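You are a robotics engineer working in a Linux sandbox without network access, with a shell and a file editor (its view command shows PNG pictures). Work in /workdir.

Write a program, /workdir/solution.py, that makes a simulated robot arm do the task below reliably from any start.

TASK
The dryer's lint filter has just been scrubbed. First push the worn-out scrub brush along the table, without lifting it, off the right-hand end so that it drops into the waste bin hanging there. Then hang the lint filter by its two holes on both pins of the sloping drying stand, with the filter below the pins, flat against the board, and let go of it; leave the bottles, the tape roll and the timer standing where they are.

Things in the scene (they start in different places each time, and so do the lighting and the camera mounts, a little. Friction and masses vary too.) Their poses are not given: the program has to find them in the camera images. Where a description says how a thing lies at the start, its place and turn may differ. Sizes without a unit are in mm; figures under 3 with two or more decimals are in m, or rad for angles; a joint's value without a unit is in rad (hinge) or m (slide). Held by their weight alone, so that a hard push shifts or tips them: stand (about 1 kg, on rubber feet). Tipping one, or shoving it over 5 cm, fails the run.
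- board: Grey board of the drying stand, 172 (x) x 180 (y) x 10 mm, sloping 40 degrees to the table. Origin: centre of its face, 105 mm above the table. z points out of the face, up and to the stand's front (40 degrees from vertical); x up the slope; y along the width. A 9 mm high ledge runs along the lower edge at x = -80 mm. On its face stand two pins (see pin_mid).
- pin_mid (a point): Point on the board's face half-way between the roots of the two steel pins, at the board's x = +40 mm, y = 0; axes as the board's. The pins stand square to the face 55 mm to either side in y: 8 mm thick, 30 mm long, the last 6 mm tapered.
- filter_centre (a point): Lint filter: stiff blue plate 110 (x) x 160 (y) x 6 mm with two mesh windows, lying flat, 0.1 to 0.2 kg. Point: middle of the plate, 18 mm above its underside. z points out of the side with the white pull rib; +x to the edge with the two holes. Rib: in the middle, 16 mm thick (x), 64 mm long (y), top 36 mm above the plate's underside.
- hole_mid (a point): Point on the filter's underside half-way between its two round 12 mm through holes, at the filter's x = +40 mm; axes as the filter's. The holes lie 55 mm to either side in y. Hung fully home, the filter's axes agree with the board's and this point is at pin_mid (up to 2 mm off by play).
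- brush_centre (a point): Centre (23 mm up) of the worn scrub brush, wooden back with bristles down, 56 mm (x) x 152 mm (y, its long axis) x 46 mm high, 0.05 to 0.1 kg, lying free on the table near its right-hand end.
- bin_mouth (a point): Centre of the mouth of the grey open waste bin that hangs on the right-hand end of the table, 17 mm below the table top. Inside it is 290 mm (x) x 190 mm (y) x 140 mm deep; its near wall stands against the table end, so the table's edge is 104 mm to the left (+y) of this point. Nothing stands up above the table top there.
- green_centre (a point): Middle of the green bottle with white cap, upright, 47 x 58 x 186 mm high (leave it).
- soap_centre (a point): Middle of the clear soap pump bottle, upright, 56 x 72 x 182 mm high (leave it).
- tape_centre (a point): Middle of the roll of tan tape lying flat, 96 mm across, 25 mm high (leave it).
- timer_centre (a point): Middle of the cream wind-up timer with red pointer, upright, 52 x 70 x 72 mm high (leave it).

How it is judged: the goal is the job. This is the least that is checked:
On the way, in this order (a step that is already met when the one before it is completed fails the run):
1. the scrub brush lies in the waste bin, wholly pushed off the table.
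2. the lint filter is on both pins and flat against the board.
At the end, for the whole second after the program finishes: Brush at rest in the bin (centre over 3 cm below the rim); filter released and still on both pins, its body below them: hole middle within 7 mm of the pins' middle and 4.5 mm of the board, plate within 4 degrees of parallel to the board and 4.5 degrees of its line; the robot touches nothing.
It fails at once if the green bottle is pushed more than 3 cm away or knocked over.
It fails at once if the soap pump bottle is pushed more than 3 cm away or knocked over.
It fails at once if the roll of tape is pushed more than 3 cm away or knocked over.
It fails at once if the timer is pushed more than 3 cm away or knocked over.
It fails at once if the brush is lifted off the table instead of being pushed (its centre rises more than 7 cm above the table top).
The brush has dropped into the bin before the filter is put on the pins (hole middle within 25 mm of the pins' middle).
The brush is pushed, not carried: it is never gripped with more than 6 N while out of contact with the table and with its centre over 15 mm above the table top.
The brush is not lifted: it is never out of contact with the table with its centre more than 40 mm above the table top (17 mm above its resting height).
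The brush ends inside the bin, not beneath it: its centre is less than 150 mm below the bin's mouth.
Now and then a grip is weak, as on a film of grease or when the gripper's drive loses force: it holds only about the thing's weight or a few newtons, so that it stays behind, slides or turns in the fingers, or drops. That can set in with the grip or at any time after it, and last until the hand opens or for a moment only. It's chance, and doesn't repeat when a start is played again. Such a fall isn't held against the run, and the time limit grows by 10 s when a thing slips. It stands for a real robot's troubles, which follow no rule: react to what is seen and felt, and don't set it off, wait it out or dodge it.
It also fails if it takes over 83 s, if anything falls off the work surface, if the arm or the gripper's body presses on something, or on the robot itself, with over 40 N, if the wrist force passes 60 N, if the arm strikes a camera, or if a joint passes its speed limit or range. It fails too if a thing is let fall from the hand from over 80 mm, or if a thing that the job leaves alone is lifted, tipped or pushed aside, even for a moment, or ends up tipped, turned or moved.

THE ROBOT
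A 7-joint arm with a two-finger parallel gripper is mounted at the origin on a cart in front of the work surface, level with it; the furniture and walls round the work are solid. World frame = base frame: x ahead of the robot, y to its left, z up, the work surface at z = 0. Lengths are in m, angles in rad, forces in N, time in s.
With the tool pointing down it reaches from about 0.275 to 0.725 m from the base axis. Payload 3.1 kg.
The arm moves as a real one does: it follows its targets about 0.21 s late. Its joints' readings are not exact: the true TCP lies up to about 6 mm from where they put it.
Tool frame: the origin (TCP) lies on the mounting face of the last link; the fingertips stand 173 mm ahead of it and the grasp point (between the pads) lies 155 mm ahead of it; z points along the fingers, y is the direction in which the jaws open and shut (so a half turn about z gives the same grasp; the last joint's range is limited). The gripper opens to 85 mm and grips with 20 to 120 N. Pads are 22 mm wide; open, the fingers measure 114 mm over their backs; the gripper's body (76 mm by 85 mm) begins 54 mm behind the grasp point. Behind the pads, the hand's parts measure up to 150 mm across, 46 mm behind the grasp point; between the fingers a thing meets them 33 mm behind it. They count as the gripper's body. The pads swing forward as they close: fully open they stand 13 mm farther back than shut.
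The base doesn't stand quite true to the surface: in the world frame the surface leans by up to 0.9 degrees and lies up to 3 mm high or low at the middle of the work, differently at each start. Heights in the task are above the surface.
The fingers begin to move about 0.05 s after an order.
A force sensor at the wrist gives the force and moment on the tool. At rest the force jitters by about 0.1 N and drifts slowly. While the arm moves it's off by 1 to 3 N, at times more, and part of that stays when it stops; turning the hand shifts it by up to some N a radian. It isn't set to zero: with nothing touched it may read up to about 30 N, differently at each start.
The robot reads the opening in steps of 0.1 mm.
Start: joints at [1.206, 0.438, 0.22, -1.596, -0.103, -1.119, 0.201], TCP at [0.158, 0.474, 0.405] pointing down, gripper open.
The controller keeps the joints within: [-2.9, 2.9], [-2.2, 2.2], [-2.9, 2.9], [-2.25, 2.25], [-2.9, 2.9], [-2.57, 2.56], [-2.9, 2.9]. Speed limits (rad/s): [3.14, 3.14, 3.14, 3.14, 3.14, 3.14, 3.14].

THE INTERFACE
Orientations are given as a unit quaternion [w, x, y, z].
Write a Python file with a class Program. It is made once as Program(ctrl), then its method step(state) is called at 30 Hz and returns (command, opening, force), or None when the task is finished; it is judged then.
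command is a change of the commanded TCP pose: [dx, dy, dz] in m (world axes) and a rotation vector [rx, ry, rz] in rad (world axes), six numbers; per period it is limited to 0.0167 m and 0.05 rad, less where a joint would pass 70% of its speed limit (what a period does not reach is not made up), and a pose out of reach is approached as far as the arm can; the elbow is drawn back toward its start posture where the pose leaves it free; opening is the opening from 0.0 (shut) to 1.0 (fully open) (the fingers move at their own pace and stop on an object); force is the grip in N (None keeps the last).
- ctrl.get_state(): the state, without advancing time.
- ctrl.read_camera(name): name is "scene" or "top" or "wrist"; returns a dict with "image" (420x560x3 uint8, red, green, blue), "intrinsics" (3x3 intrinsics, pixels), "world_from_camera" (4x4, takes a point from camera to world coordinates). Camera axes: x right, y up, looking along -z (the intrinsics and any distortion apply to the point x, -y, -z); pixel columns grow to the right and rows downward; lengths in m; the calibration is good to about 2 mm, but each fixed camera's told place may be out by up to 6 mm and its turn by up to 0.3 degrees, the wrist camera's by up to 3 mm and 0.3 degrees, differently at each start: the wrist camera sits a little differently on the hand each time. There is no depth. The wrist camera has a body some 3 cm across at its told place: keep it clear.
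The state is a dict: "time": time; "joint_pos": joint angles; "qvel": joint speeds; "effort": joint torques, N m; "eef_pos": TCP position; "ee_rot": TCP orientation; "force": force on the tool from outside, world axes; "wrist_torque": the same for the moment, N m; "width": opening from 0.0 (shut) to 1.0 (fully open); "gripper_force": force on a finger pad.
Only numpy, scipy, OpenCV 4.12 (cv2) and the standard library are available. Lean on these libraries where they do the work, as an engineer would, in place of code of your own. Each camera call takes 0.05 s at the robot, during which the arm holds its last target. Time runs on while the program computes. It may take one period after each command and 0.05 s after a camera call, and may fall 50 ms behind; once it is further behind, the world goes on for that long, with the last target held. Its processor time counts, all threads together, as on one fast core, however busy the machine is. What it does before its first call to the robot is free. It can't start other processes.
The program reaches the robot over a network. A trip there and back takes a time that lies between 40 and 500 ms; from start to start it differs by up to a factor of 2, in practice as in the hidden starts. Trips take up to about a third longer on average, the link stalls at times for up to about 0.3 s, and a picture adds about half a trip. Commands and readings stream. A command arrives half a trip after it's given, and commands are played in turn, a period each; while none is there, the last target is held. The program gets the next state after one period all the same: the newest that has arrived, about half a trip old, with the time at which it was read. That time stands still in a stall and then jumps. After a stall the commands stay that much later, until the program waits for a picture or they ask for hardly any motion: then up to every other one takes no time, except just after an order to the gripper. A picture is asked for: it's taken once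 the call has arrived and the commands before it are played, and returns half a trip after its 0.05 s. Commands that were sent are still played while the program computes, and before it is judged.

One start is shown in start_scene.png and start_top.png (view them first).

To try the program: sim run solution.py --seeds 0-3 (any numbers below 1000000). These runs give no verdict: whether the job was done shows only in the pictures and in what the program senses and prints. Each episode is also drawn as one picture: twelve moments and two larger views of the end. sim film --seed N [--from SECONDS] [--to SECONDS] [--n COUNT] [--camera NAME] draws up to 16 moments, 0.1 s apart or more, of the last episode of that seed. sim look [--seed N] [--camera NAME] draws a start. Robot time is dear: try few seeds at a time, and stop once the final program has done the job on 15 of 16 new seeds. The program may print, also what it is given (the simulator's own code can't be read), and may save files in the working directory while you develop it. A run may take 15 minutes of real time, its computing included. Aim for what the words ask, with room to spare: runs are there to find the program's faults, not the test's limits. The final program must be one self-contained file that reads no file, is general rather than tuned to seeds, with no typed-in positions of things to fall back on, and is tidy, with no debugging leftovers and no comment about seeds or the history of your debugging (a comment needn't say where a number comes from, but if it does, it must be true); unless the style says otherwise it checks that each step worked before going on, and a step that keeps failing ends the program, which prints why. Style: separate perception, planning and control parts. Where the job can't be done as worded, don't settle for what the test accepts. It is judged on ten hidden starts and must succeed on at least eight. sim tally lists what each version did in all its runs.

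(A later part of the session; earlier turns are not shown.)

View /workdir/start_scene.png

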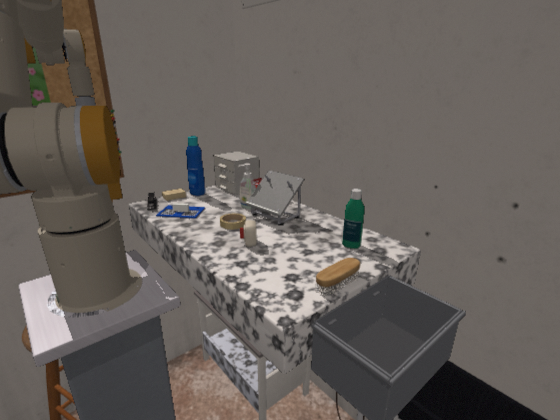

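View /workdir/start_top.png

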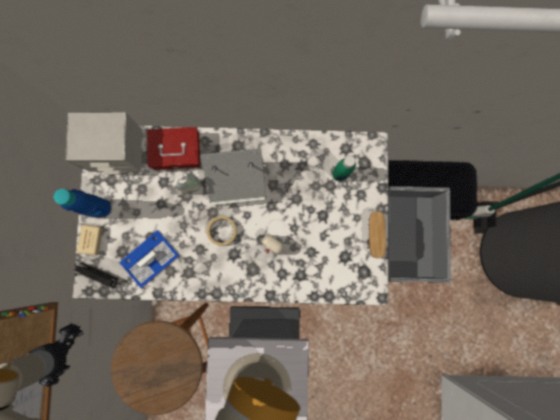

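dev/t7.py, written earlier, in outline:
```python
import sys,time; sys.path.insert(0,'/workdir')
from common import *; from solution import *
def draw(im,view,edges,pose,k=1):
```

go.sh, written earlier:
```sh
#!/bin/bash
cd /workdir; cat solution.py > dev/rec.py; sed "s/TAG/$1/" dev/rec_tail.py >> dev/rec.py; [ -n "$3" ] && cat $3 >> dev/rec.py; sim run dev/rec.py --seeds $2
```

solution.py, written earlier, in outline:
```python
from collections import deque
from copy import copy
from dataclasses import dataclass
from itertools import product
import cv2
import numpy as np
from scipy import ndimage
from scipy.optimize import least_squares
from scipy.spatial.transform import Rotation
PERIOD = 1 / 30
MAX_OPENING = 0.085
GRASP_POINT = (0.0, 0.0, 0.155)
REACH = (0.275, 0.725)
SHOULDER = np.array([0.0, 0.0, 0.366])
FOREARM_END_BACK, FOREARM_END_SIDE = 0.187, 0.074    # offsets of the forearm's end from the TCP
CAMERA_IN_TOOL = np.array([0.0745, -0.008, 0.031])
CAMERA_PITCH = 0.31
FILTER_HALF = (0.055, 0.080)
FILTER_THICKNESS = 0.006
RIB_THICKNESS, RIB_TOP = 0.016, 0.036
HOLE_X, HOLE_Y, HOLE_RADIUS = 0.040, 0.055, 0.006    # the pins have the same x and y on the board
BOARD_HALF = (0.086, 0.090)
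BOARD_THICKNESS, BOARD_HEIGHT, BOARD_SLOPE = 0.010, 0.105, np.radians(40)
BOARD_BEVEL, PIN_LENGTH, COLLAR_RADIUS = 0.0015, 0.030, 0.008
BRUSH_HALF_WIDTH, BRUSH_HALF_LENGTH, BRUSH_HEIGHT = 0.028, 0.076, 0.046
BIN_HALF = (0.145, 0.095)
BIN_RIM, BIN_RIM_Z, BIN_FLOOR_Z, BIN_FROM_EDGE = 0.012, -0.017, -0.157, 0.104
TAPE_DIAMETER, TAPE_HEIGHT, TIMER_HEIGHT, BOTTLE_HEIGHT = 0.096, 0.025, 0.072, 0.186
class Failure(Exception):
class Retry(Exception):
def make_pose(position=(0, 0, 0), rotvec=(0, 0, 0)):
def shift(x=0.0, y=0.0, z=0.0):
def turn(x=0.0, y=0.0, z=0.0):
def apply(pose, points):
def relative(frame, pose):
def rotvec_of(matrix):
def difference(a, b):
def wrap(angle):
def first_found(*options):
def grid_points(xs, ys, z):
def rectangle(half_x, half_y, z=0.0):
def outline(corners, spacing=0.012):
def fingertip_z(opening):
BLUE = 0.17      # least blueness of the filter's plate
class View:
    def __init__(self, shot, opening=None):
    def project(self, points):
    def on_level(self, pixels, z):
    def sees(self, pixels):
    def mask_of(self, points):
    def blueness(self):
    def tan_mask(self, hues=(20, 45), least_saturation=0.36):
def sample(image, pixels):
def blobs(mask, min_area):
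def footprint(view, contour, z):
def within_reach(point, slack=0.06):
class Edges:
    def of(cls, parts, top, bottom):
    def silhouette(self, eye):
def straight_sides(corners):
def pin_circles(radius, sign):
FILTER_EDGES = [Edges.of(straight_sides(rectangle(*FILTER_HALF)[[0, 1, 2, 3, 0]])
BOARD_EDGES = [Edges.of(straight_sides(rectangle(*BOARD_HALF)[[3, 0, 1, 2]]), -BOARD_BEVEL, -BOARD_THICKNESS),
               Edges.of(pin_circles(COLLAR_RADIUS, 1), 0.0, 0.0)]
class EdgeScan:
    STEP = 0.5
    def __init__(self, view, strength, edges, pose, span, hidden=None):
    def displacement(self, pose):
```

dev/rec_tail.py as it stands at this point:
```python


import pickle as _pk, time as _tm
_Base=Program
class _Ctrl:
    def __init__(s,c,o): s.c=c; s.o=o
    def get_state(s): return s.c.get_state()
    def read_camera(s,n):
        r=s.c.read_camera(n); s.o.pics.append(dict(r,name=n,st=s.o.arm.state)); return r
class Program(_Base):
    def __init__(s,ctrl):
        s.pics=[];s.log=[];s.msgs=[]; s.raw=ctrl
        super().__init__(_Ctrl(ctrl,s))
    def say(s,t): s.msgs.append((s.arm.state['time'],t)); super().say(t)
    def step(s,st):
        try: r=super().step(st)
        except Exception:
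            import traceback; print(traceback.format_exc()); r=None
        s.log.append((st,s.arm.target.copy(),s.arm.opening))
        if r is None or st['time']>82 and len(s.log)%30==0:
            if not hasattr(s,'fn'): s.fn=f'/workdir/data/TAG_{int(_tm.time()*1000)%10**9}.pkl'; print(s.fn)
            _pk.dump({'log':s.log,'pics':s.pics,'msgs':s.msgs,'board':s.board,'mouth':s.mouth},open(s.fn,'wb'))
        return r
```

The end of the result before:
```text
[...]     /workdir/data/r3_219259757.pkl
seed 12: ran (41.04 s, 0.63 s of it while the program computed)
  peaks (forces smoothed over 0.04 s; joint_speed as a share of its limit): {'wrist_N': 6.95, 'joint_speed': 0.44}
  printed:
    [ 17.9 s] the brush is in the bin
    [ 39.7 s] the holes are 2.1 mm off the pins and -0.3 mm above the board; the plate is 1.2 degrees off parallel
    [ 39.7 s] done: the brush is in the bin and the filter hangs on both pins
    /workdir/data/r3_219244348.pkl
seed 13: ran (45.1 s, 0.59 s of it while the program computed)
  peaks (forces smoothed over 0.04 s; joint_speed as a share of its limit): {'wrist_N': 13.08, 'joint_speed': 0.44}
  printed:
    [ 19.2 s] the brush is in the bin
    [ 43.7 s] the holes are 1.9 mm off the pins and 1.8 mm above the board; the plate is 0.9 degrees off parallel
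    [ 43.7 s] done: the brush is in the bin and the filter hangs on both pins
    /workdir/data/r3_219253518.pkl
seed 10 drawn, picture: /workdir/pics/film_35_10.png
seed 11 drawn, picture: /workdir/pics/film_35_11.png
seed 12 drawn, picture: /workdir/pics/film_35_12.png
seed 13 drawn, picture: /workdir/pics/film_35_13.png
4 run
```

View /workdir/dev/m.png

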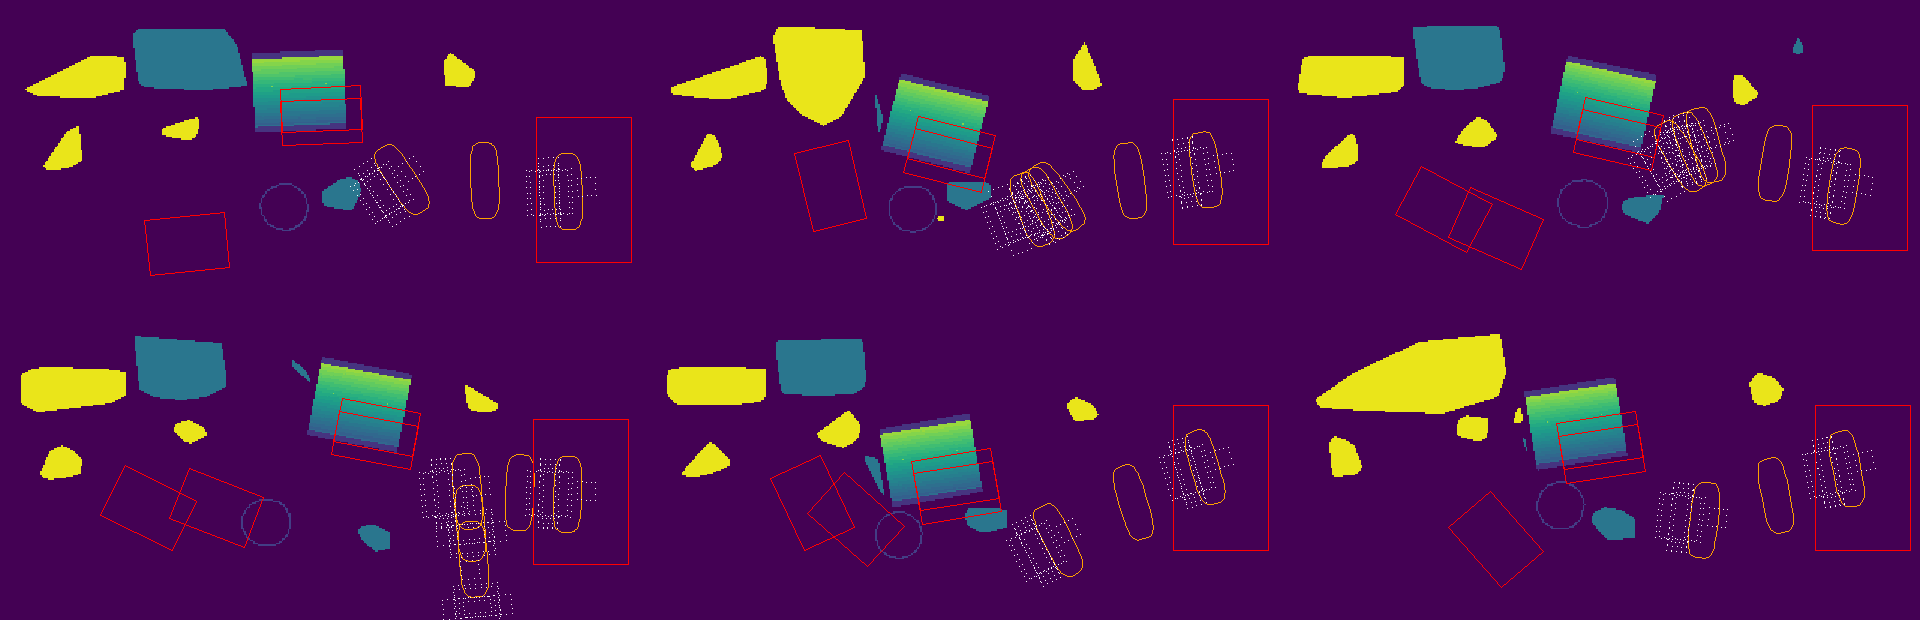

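```bash
cd /workdir; sim film --seed 10 --from 10.5 --to 26 --n 16 --camera wrist
python3 - <<'E'
s=open('dev/rec_tail.py').read()
s=s.replace("        if r is None or st","        if r is None: s.end=[s.raw.read_camera(n) for n in ('top',)]\n        if r is None or st").replace("'mouth':s.mouth}","'mouth':s.mouth,'end':getattr(s,'end',None)}")
open('dev/rec_tail.py','w').write(s)
E
cat > dev/inject.py <<'E'

_Rec=Program
class Program(_Rec):
    """opens the jaws once, for a moment, at a chosen phase"""
    def __init__(s,c):
        super().__init__(c); s.fired=None; s.mode=None
    def step(s,st):
        r=super().step(st)
        if r is None: return r
        if s.fired is None and s.arm.holding:
            if s.mode is None: s.mode=MODES[int(s.board[1,3]*1000+500)%len(MODES)] if len(MODES)>1 else MODES[0]; s.t0=st['time']; print('mode',s.mode)
            P=s.arm.pose@s.held; L=relative(s.board,P)
            if {'mid':lambda:P[1,3]<s.board[1,3]+.15,'early':lambda:st['time']-s.t0>2.3,'side':lambda:L[2,3]<.075 and abs(L[1,3])<.06,'over':lambda:L[2,3]<.05 and abs(L[1,3])<.006}[s.mode]():
                s.fired=st['time']; print('inject',s.fired,P[:3,3])
        if s.fired is not None and st['time']<s.fired+.35: r=(r[0],0.27,r[2])
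        return r
E
(echo "MODES=['mid']"; cat dev/inject.py) > dev/i1.py; dev/go.sh r4 14-15 dev/i1.py;  (echo "MODES=['side']"; cat dev/inject.py) > dev/i1.py; dev/go.sh r4 16-17 dev/i1.py
```

```text
picture: /workdir/pics/part_0_10.png
seed 14: ran (61.55 s, 0.63 s of it while the program computed)
  peaks (forces smoothed over 0.04 s; joint_speed as a share of its limit): {'wrist_N': 10.72, 'joint_speed': 0.68}
  printed:
    [ 26.1 s] the brush is in the bin
    mode mid
    inject 36.4417 [0.44386973 0.14127284 0.10747785]
    [ 37.1 s] hang the filter: the filter slid out of the fingers
    [ 60.1 s] the holes are 3.5 mm off the pins and -14.0 mm above the board; the plate is 1.4 degrees off parallel
    [ 60.1 s] done: the brush is in the bin and the filter hangs on both pins
    /workdir/data/r4_219439915.pkl
seed 15: ran (57.68 s, 0.43 s of it while the program computed)
  peaks (forces smoothed over 0.04 s; joint_speed as a share of its limit): {'wrist_N': 8.16, 'joint_speed': 0.51}
  printed:
    [ 21.0 s] the brush is in the bin
    mode mid
    inject 31.6583 [0.4363585  0.20357376 0.1362775 ]
    [ 32.4 s] hang the filter: the filter slid out of the fingers
    [ 56.1 s] the holes are 2.3 mm off the pins and 0.5 mm above the board; the plate is 1.4 degrees off parallel
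    [ 56.1 s] done: the brush is in the bin and the filter hangs on both pins
    /workdir/data/r4_219450218.pkl
seed 14 drawn, picture: /workdir/pics/film_37_14.png
seed 15 drawn, picture: /workdir/pics/film_37_15.png
2 run
seed 16: ran (57.43 s, 0.44 s of it while the program computed)
  peaks (forces smoothed over 0.04 s; joint_speed as a share of its limit): {'wrist_N': 18.85, 'joint_speed': 0.62}
  printed:
    [ 19.4 s] the brush is in the bin
    mode side
    inject 32.25 [0.63666148 0.05415762 0.16743261]
    [ 32.9 s] hang the filter: the filter slid out of the fingers
    [ 55.9 s] the holes are 2.8 mm off the pins and 3.5 mm above the board; the plate is 0.8 degrees off parallel
    [ 55.9 s] done: the brush is in the bin and the filter hangs on both pins
    /workdir/data/r4_219589873.pkl
seed 17: ran (36.63 s, 1.53 s of it while the program computed)
  peaks (forces smoothed over 0.04 s; joint_speed as a share of its limit): {'wrist_N': 2.05, 'joint_speed': 0.51}
  printed:
    [ 16.1 s] push the brush into the bin: no stroke clears the things round the brush
    [ 25.5 s] push the brush into the bin: no stroke clears the things round the brush
    [ 34.8 s] push the brush into the bin: no stroke clears the things round the brush
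    [ 34.8 s] stopped: could not push the brush into the bin in 3 tries
    /workdir/data/r4_219543352.pkl
seed 16 drawn, picture: /workdir/pics/film_39_16.png
seed 17 drawn, picture: /workdir/pics/film_39_17.png
2 run
```

```bash
cd /workdir/dev; export OMP_NUM_THREADS=1 OPENBLAS_NUM_THREADS=1; python3 t9.py 'r[34]_*' ; cp m.png m2.png; python3 - <<'E'
from t7 import *
ims=[]
for f,k in (('r4_219439915',(7,10,11,12,13,14,15,16,17,18,19)),('r4_219589873',(9,10,11,12,13,14,15,16,17)),('r4_219543352',(4,5))):
    d=load(f+'.pkl')[0];print(len(d['pics']))
    for i in k:
        if i<len(d['pics']):
            p=d['pics'][i];im=p['image'].copy();cv2.putText(im,'%.1f'%p['st']['time'],(5,20),0,.6,(255,255,0),2);ims.append(cv2.resize(im,None,fx=.75,fy=.75,interpolation=cv2.INTER_AREA))
grid(ims,5)
E
```

View /workdir/dev/m.png

View /workdir/dev/m2.png

View /workdir/pics/part_0_10.png

```text
 stroke 0.07 False 0.0 0.07 clr 0.015 [ 0.466 -0.259 -1.423] [ 0.486 -0.483 -1.483] t 0.99 0.12
board [ 0.681 -0.059  0.105] [ -2.119 -40.003  -9.633] side 1 [array([0.507, 0.314, 0.063]), array([0.498, 0.191, 0.098]), array([ 0.609, -0.094,  0.182]), array([ 0.634, -0.097,  0.151])] lift 2.3
 stroke 0.07 False 0.0 0.04 clr 0.0546 [ 0.461 -0.257 -1.5  ] [ 0.477 -0.489 -1.5  ] t 0.81 0.04
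board [ 0.617 -0.03   0.106] [ -3.96  -39.557  -8.366] side -1 [array([0.453, 0.236, 0.242]), array([0.56 , 0.026, 0.261]), array([0.585, 0.021, 0.153])] lift 2.3
 stroke 0.016 False 0.004 2.88 clr 0.0113 [ 0.535 -0.154 -1.034] [ 0.558 -0.205 -1.288] t 0.61 0.43
 stroke 0.07 False 0.0 0.67 clr 0.012 [ 0.558 -0.205 -1.288] [ 0.479 -0.481 -1.708] t 0.61 0.23
board [0.64  0.001 0.103] [ -3.984 -39.877 -11.847] side 1 [array([0.428, 0.319, 0.062]), array([0.39 , 0.214, 0.097]), array([ 0.566, -0.029,  0.182]), array([ 0.592, -0.035,  0.151])] lift 2.3
 stroke 0.07 False 0.0 0.13 clr 0.0218 [ 0.434 -0.186 -1.431] [ 0.458 -0.489 -1.491] t 0.53 0.04
board [ 0.595 -0.01   0.1  ] [ -5.479 -39.747 -15.447] side 1 [array([0.549, 0.199, 0.1  ]), array([0.459, 0.129, 0.124]), array([ 0.514, -0.034,  0.184]), array([ 0.541, -0.042,  0.151])] lift 2.3
 stroke 0.016 False -0.004 2.88 clr 0.006 [ 0.537 -0.168 -1.606] [ 0.529 -0.223 -1.86 ] t 0.58 0.43
 stroke 0.07 False 0.0 0.11 clr 0.0396 [ 0.529 -0.223 -1.86 ] [ 0.499 -0.478 -1.68 ] t 0.58 0.04
board [ 0.632 -0.008  0.104] [  2.885 -40.023  11.77 ] side 1 [array([0.425, 0.254, 0.065]), array([ 0.572, -0.065,  0.188]), array([ 0.599, -0.06 ,  0.156])] lift 5.4
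 stroke 0.055 False 0.0 0.81 clr 0.0134 [ 0.445 -0.226 -0.982] [ 0.499 -0.483 -1.402] t 0.52 0.42
board [0.537 0.054 0.105] [ -3.775 -39.648 -15.163] side -1 [array([0.44 , 0.292, 0.063]), array([0.471, 0.116, 0.202]), array([0.497, 0.11 , 0.17 ])] lift 8.6
none
board [ 0.58  -0.072  0.108] [  0.606 -39.959  -1.11 ] side 1 [array([0.382, 0.251, 0.065]), array([ 0.506, -0.117,  0.196]), array([ 0.533, -0.117,  0.164])] lift 12.8
 stroke 0.07 False 0.0 0.35 clr 0.06 [ 0.453 -0.257 -1.375] [ 0.513 -0.489 -1.315] t 0.78 0.06
board [0.679 0.009 0.107] [ -1.806 -40.06   -2.084] side -1 [array([0.4  , 0.369, 0.242]), array([0.615, 0.058, 0.261]), array([0.641, 0.056, 0.154])] lift 2.3
18
21
20
```

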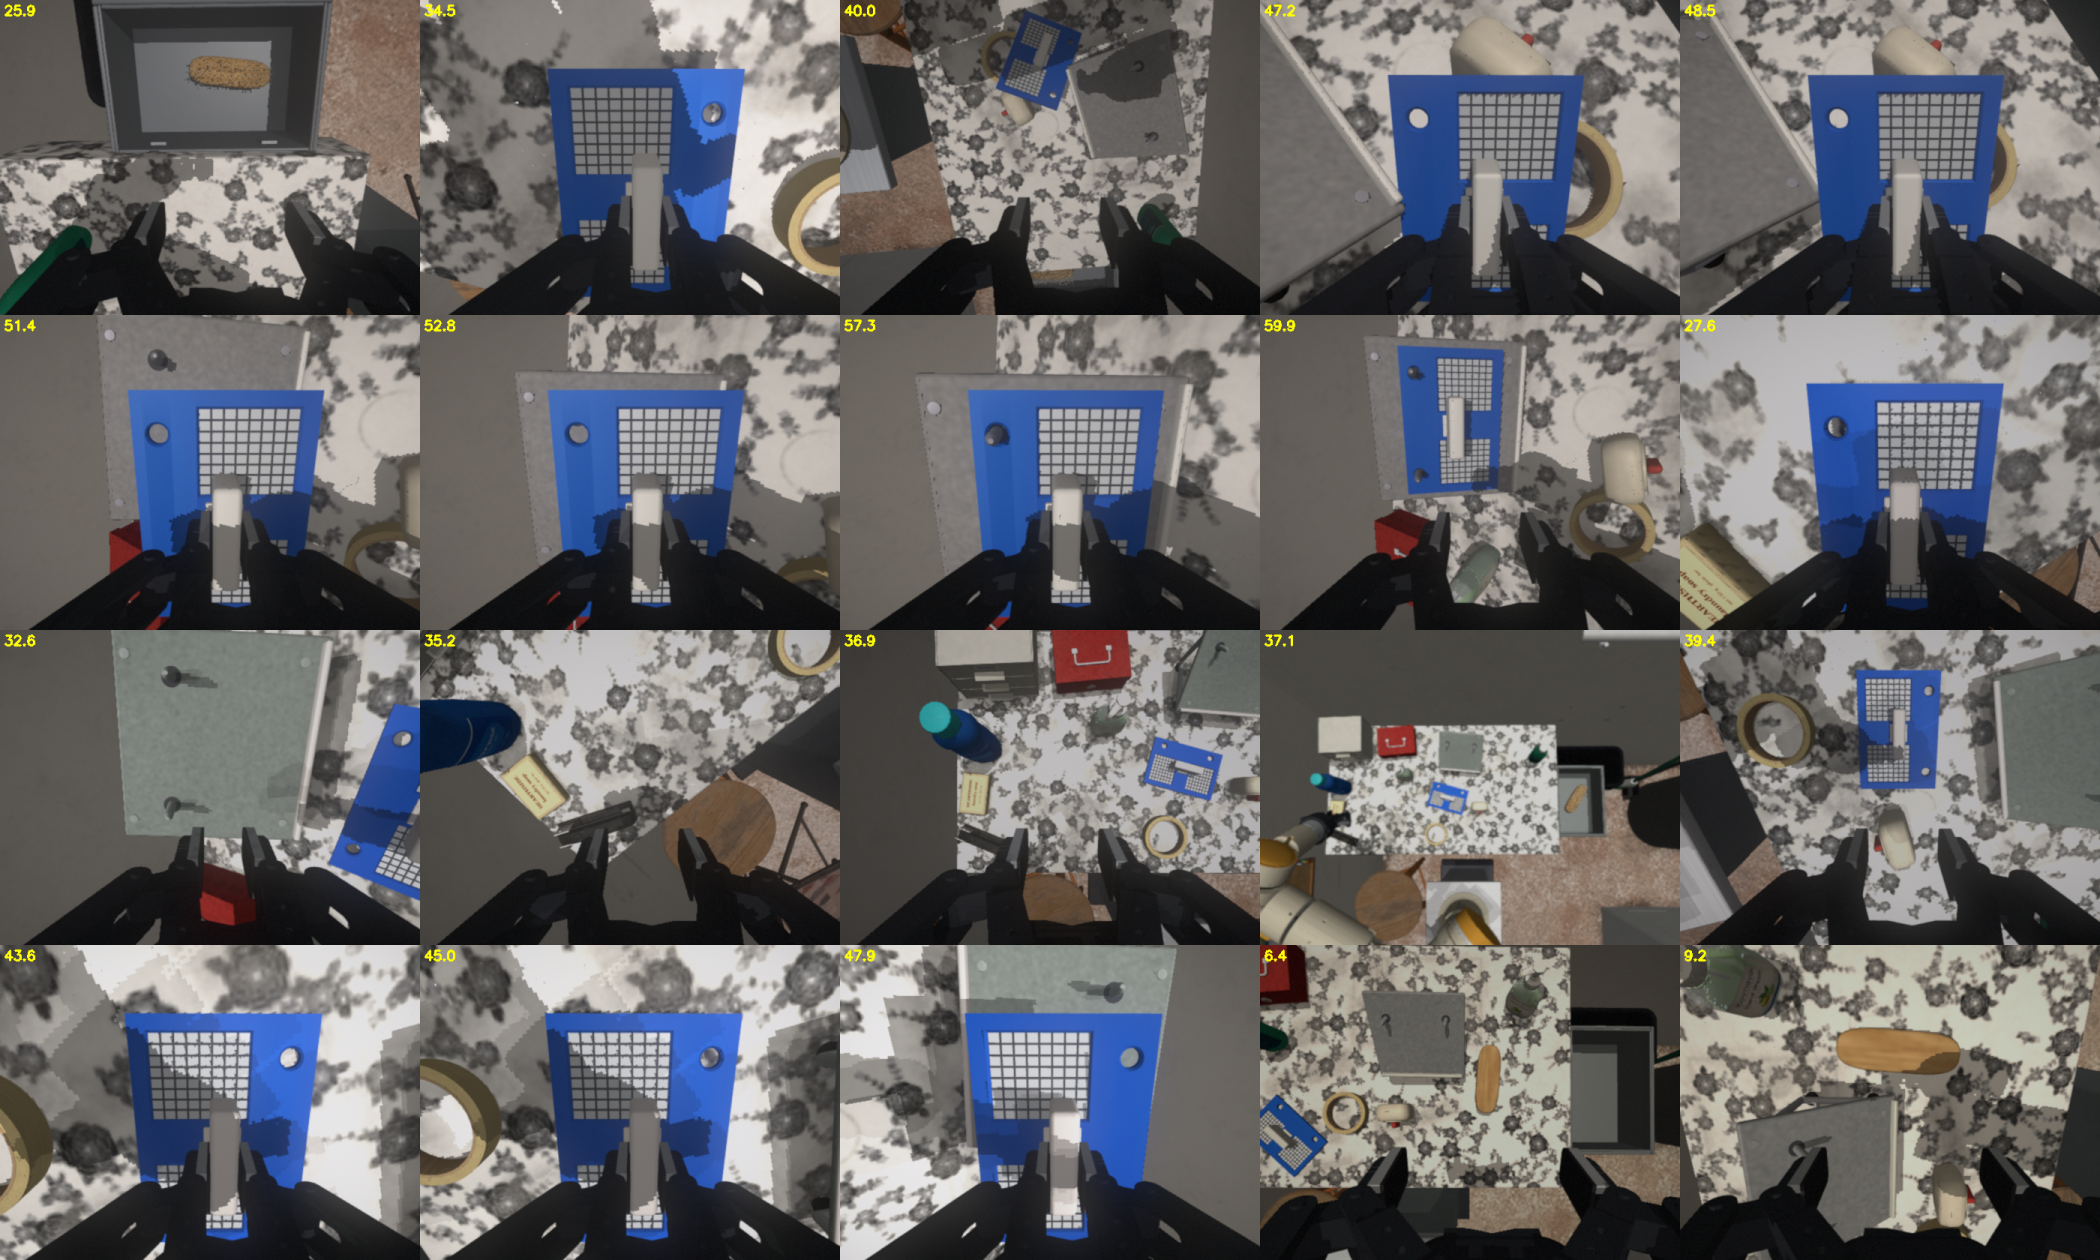

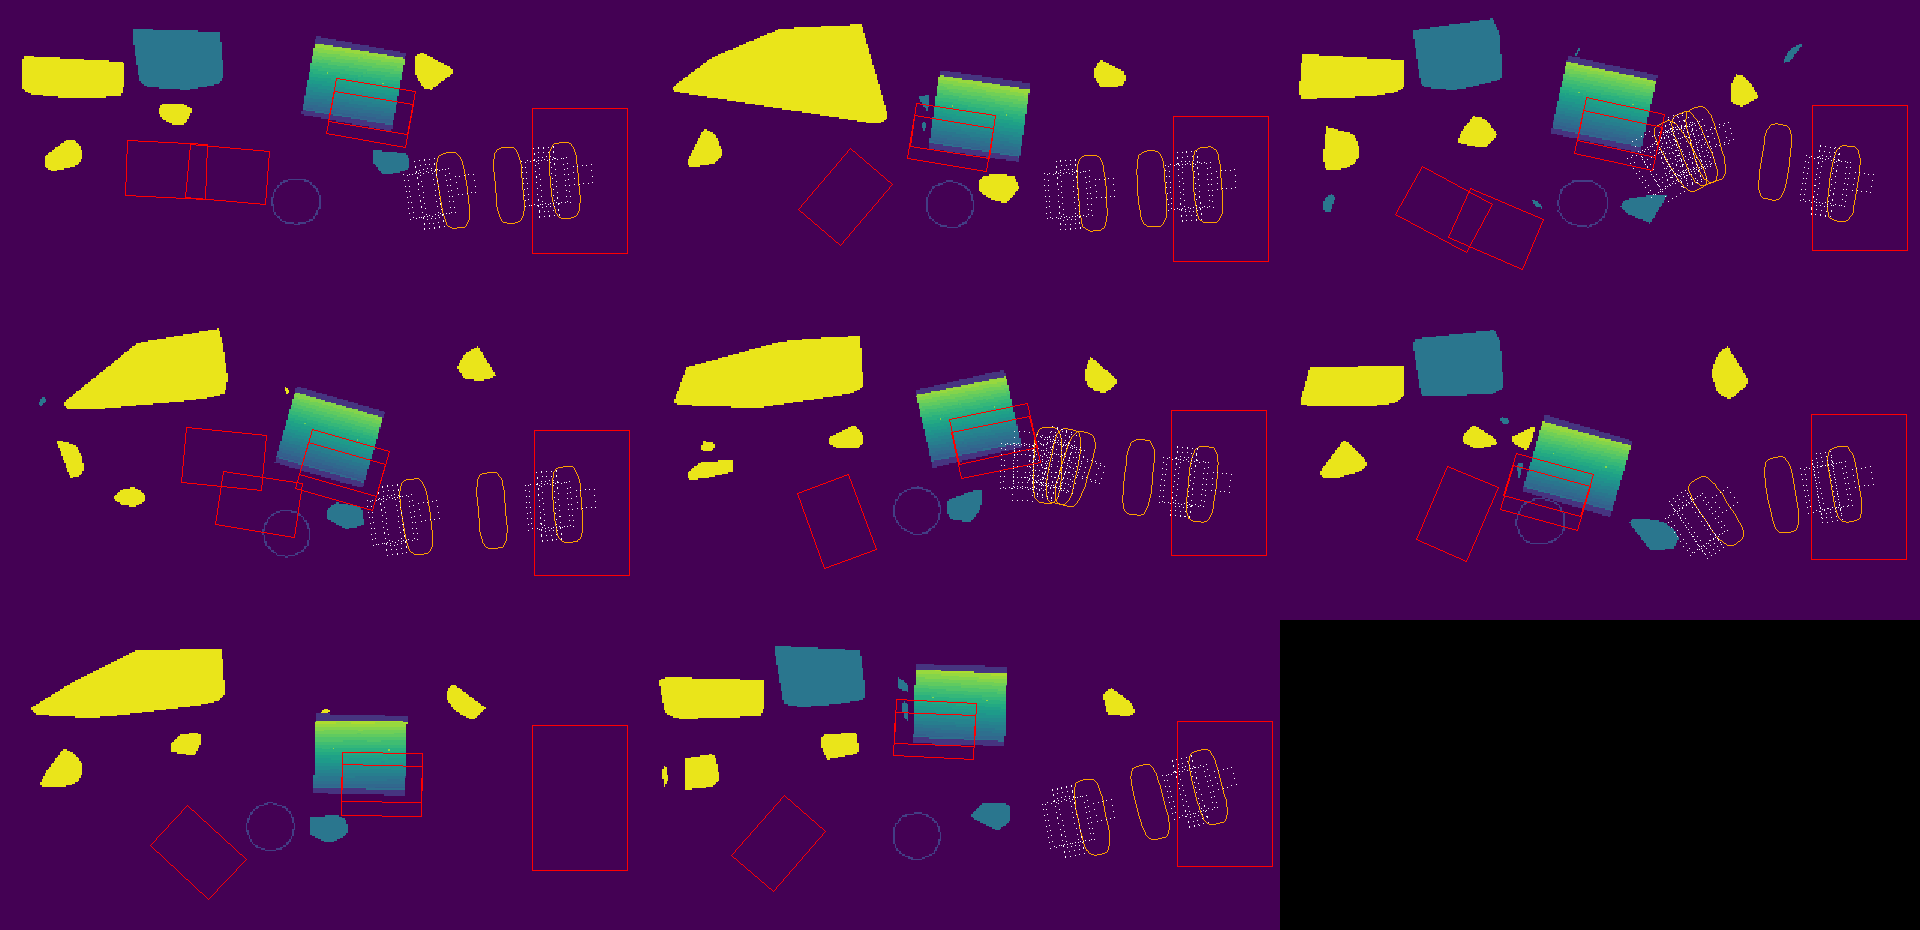

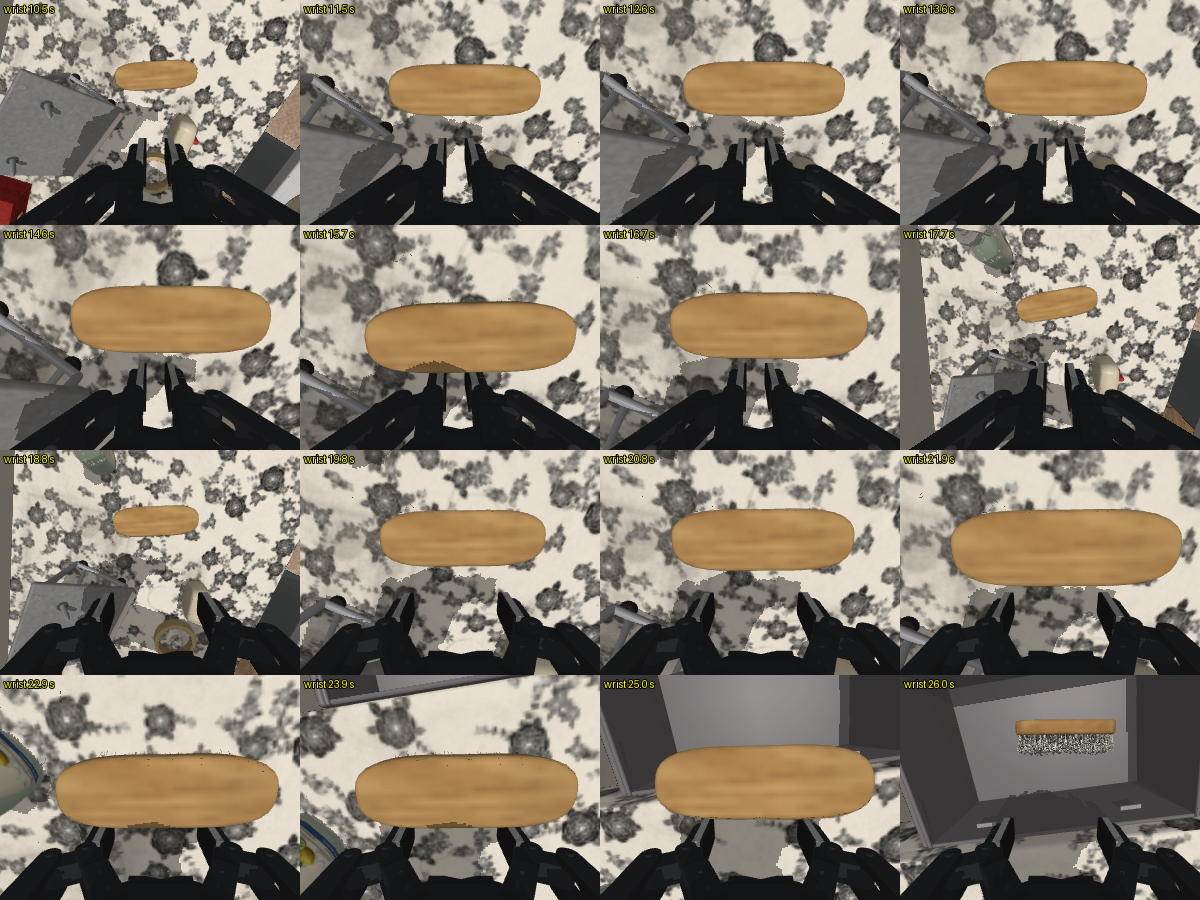

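```bash
cd /workdir/dev; export OMP_NUM_THREADS=1 OPENBLAS_NUM_THREADS=1; cat > t13.py <<'E'
from t7 import *
import solution as S
def hand(st): return make_pose(st['eef_pos'],Rotation.from_quat(st['ee_rot'],scalar_first=True).as_rotvec())
rows=[]
for d in load('r[1234]_*'):
    if 'done' not in d['msgs'][-1][1]: continue
    p=d['pics'][-1];v=View(p,.042);F=find_filter(v);B=d['board']
    L=relative(B,F);B=B@shift(0,0,L[2,3]+.04*L[2,0])
    src=[(v,any_edge_strength(v),v.mask_of(apply(F,rectangle(.058,.082,.006))))]
    st=np.linspace(-.006,.006,25);B=search_edges(src,BOARD_EDGES,B,{0:st,1:st},12)
    B,fit=fit_edges(src,BOARD_EDGES,B,np.array([.005,.005,.0001,.002,.002,.02]),(3,2,2))
    eye=apply(np.linalg.inv(B),v.centre)
    xs=np.arange(-.095,-.070,.0001);x,y=np.meshgrid(xs,np.arange(-.05,.07,.002));im=sample(v.image,v.project(apply(B,np.dstack([x,y,0*x]))))
    pr=np.median(im.mean(2),0);g=np.gradient(pr);i,j=np.argmax(g),np.argmin(g)
    print(np.round(eye*1000),'rise %.1f (z8: %.1f) %.1f fall %.1f %.1f'%(xs[i]*1000,1000*(xs[i]+(eye[0]-xs[i])*.008/eye[2]),g[i],xs[j]*1000,g[j]),round(fit,2),np.round(relative(B,F)[:3,3]*1000,1))
    rows.append(cv2.resize(im.astype(np.uint8),None,fx=2,fy=2))
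grid(rows,3)
E
python3 t13.py
```

View /workdir/dev/m.png

```text
[ -2.  35. 268.] rise -83.9 (z8: -81.4) 5.1 fall -79.1 -3.1 0.93 [-1.6  0.  -0.1]
[  3.  36. 272.] rise -83.8 (z8: -81.2) 4.3 fall -78.7 -3.9 0.94 [-1.5  0.1  0. ]
[  1.  35. 281.] rise -84.5 (z8: -82.1) 6.7 fall -77.2 -2.6 0.91 [-1.6 -0.2  0.2]
[ 46.  34. 292.] rise -85.5 (z8: -81.9) 2.1 fall -77.9 -2.1 0.85 [-1.9 -0.2  0.7]
[ 18.  35. 288.] rise -84.4 (z8: -81.6) 3.7 fall -79.7 -3.0 0.77 [-1.6  0.2  0.4]
[ -2.  34. 280.] rise -84.0 (z8: -81.7) 4.9 fall -78.5 -3.1 0.91 [-1.8  1.1 -0.3]
[ 16. -34. 277.] rise -84.8 (z8: -81.9) 4.8 fall -79.4 -2.5 0.95 [-1.5 -0.5  0.6]
[  3.  36. 279.] rise -84.5 (z8: -82.0) 4.1 fall -79.3 -2.7 0.94 [-1.   0.8  0.9]
[ 18.  35. 287.] rise -83.3 (z8: -80.5) 1.9 fall -77.0 -2.2 0.9 [-1.8  0.5 -0. ]
[ 34. -33. 298.] rise -84.7 (z8: -81.5) 3.6 fall -87.7 -3.7 0.76 [-1.3  0.3  0.3]
[ 40.  36. 289.] rise -85.6 (z8: -82.1) 3.3 fall -77.6 -1.8 0.8 [-2.   0.6  0.4]
[ -2.  35. 276.] rise -84.5 (z8: -82.1) 5.4 fall -78.5 -2.5 0.87 [-1.5  0.1  0.4]
```

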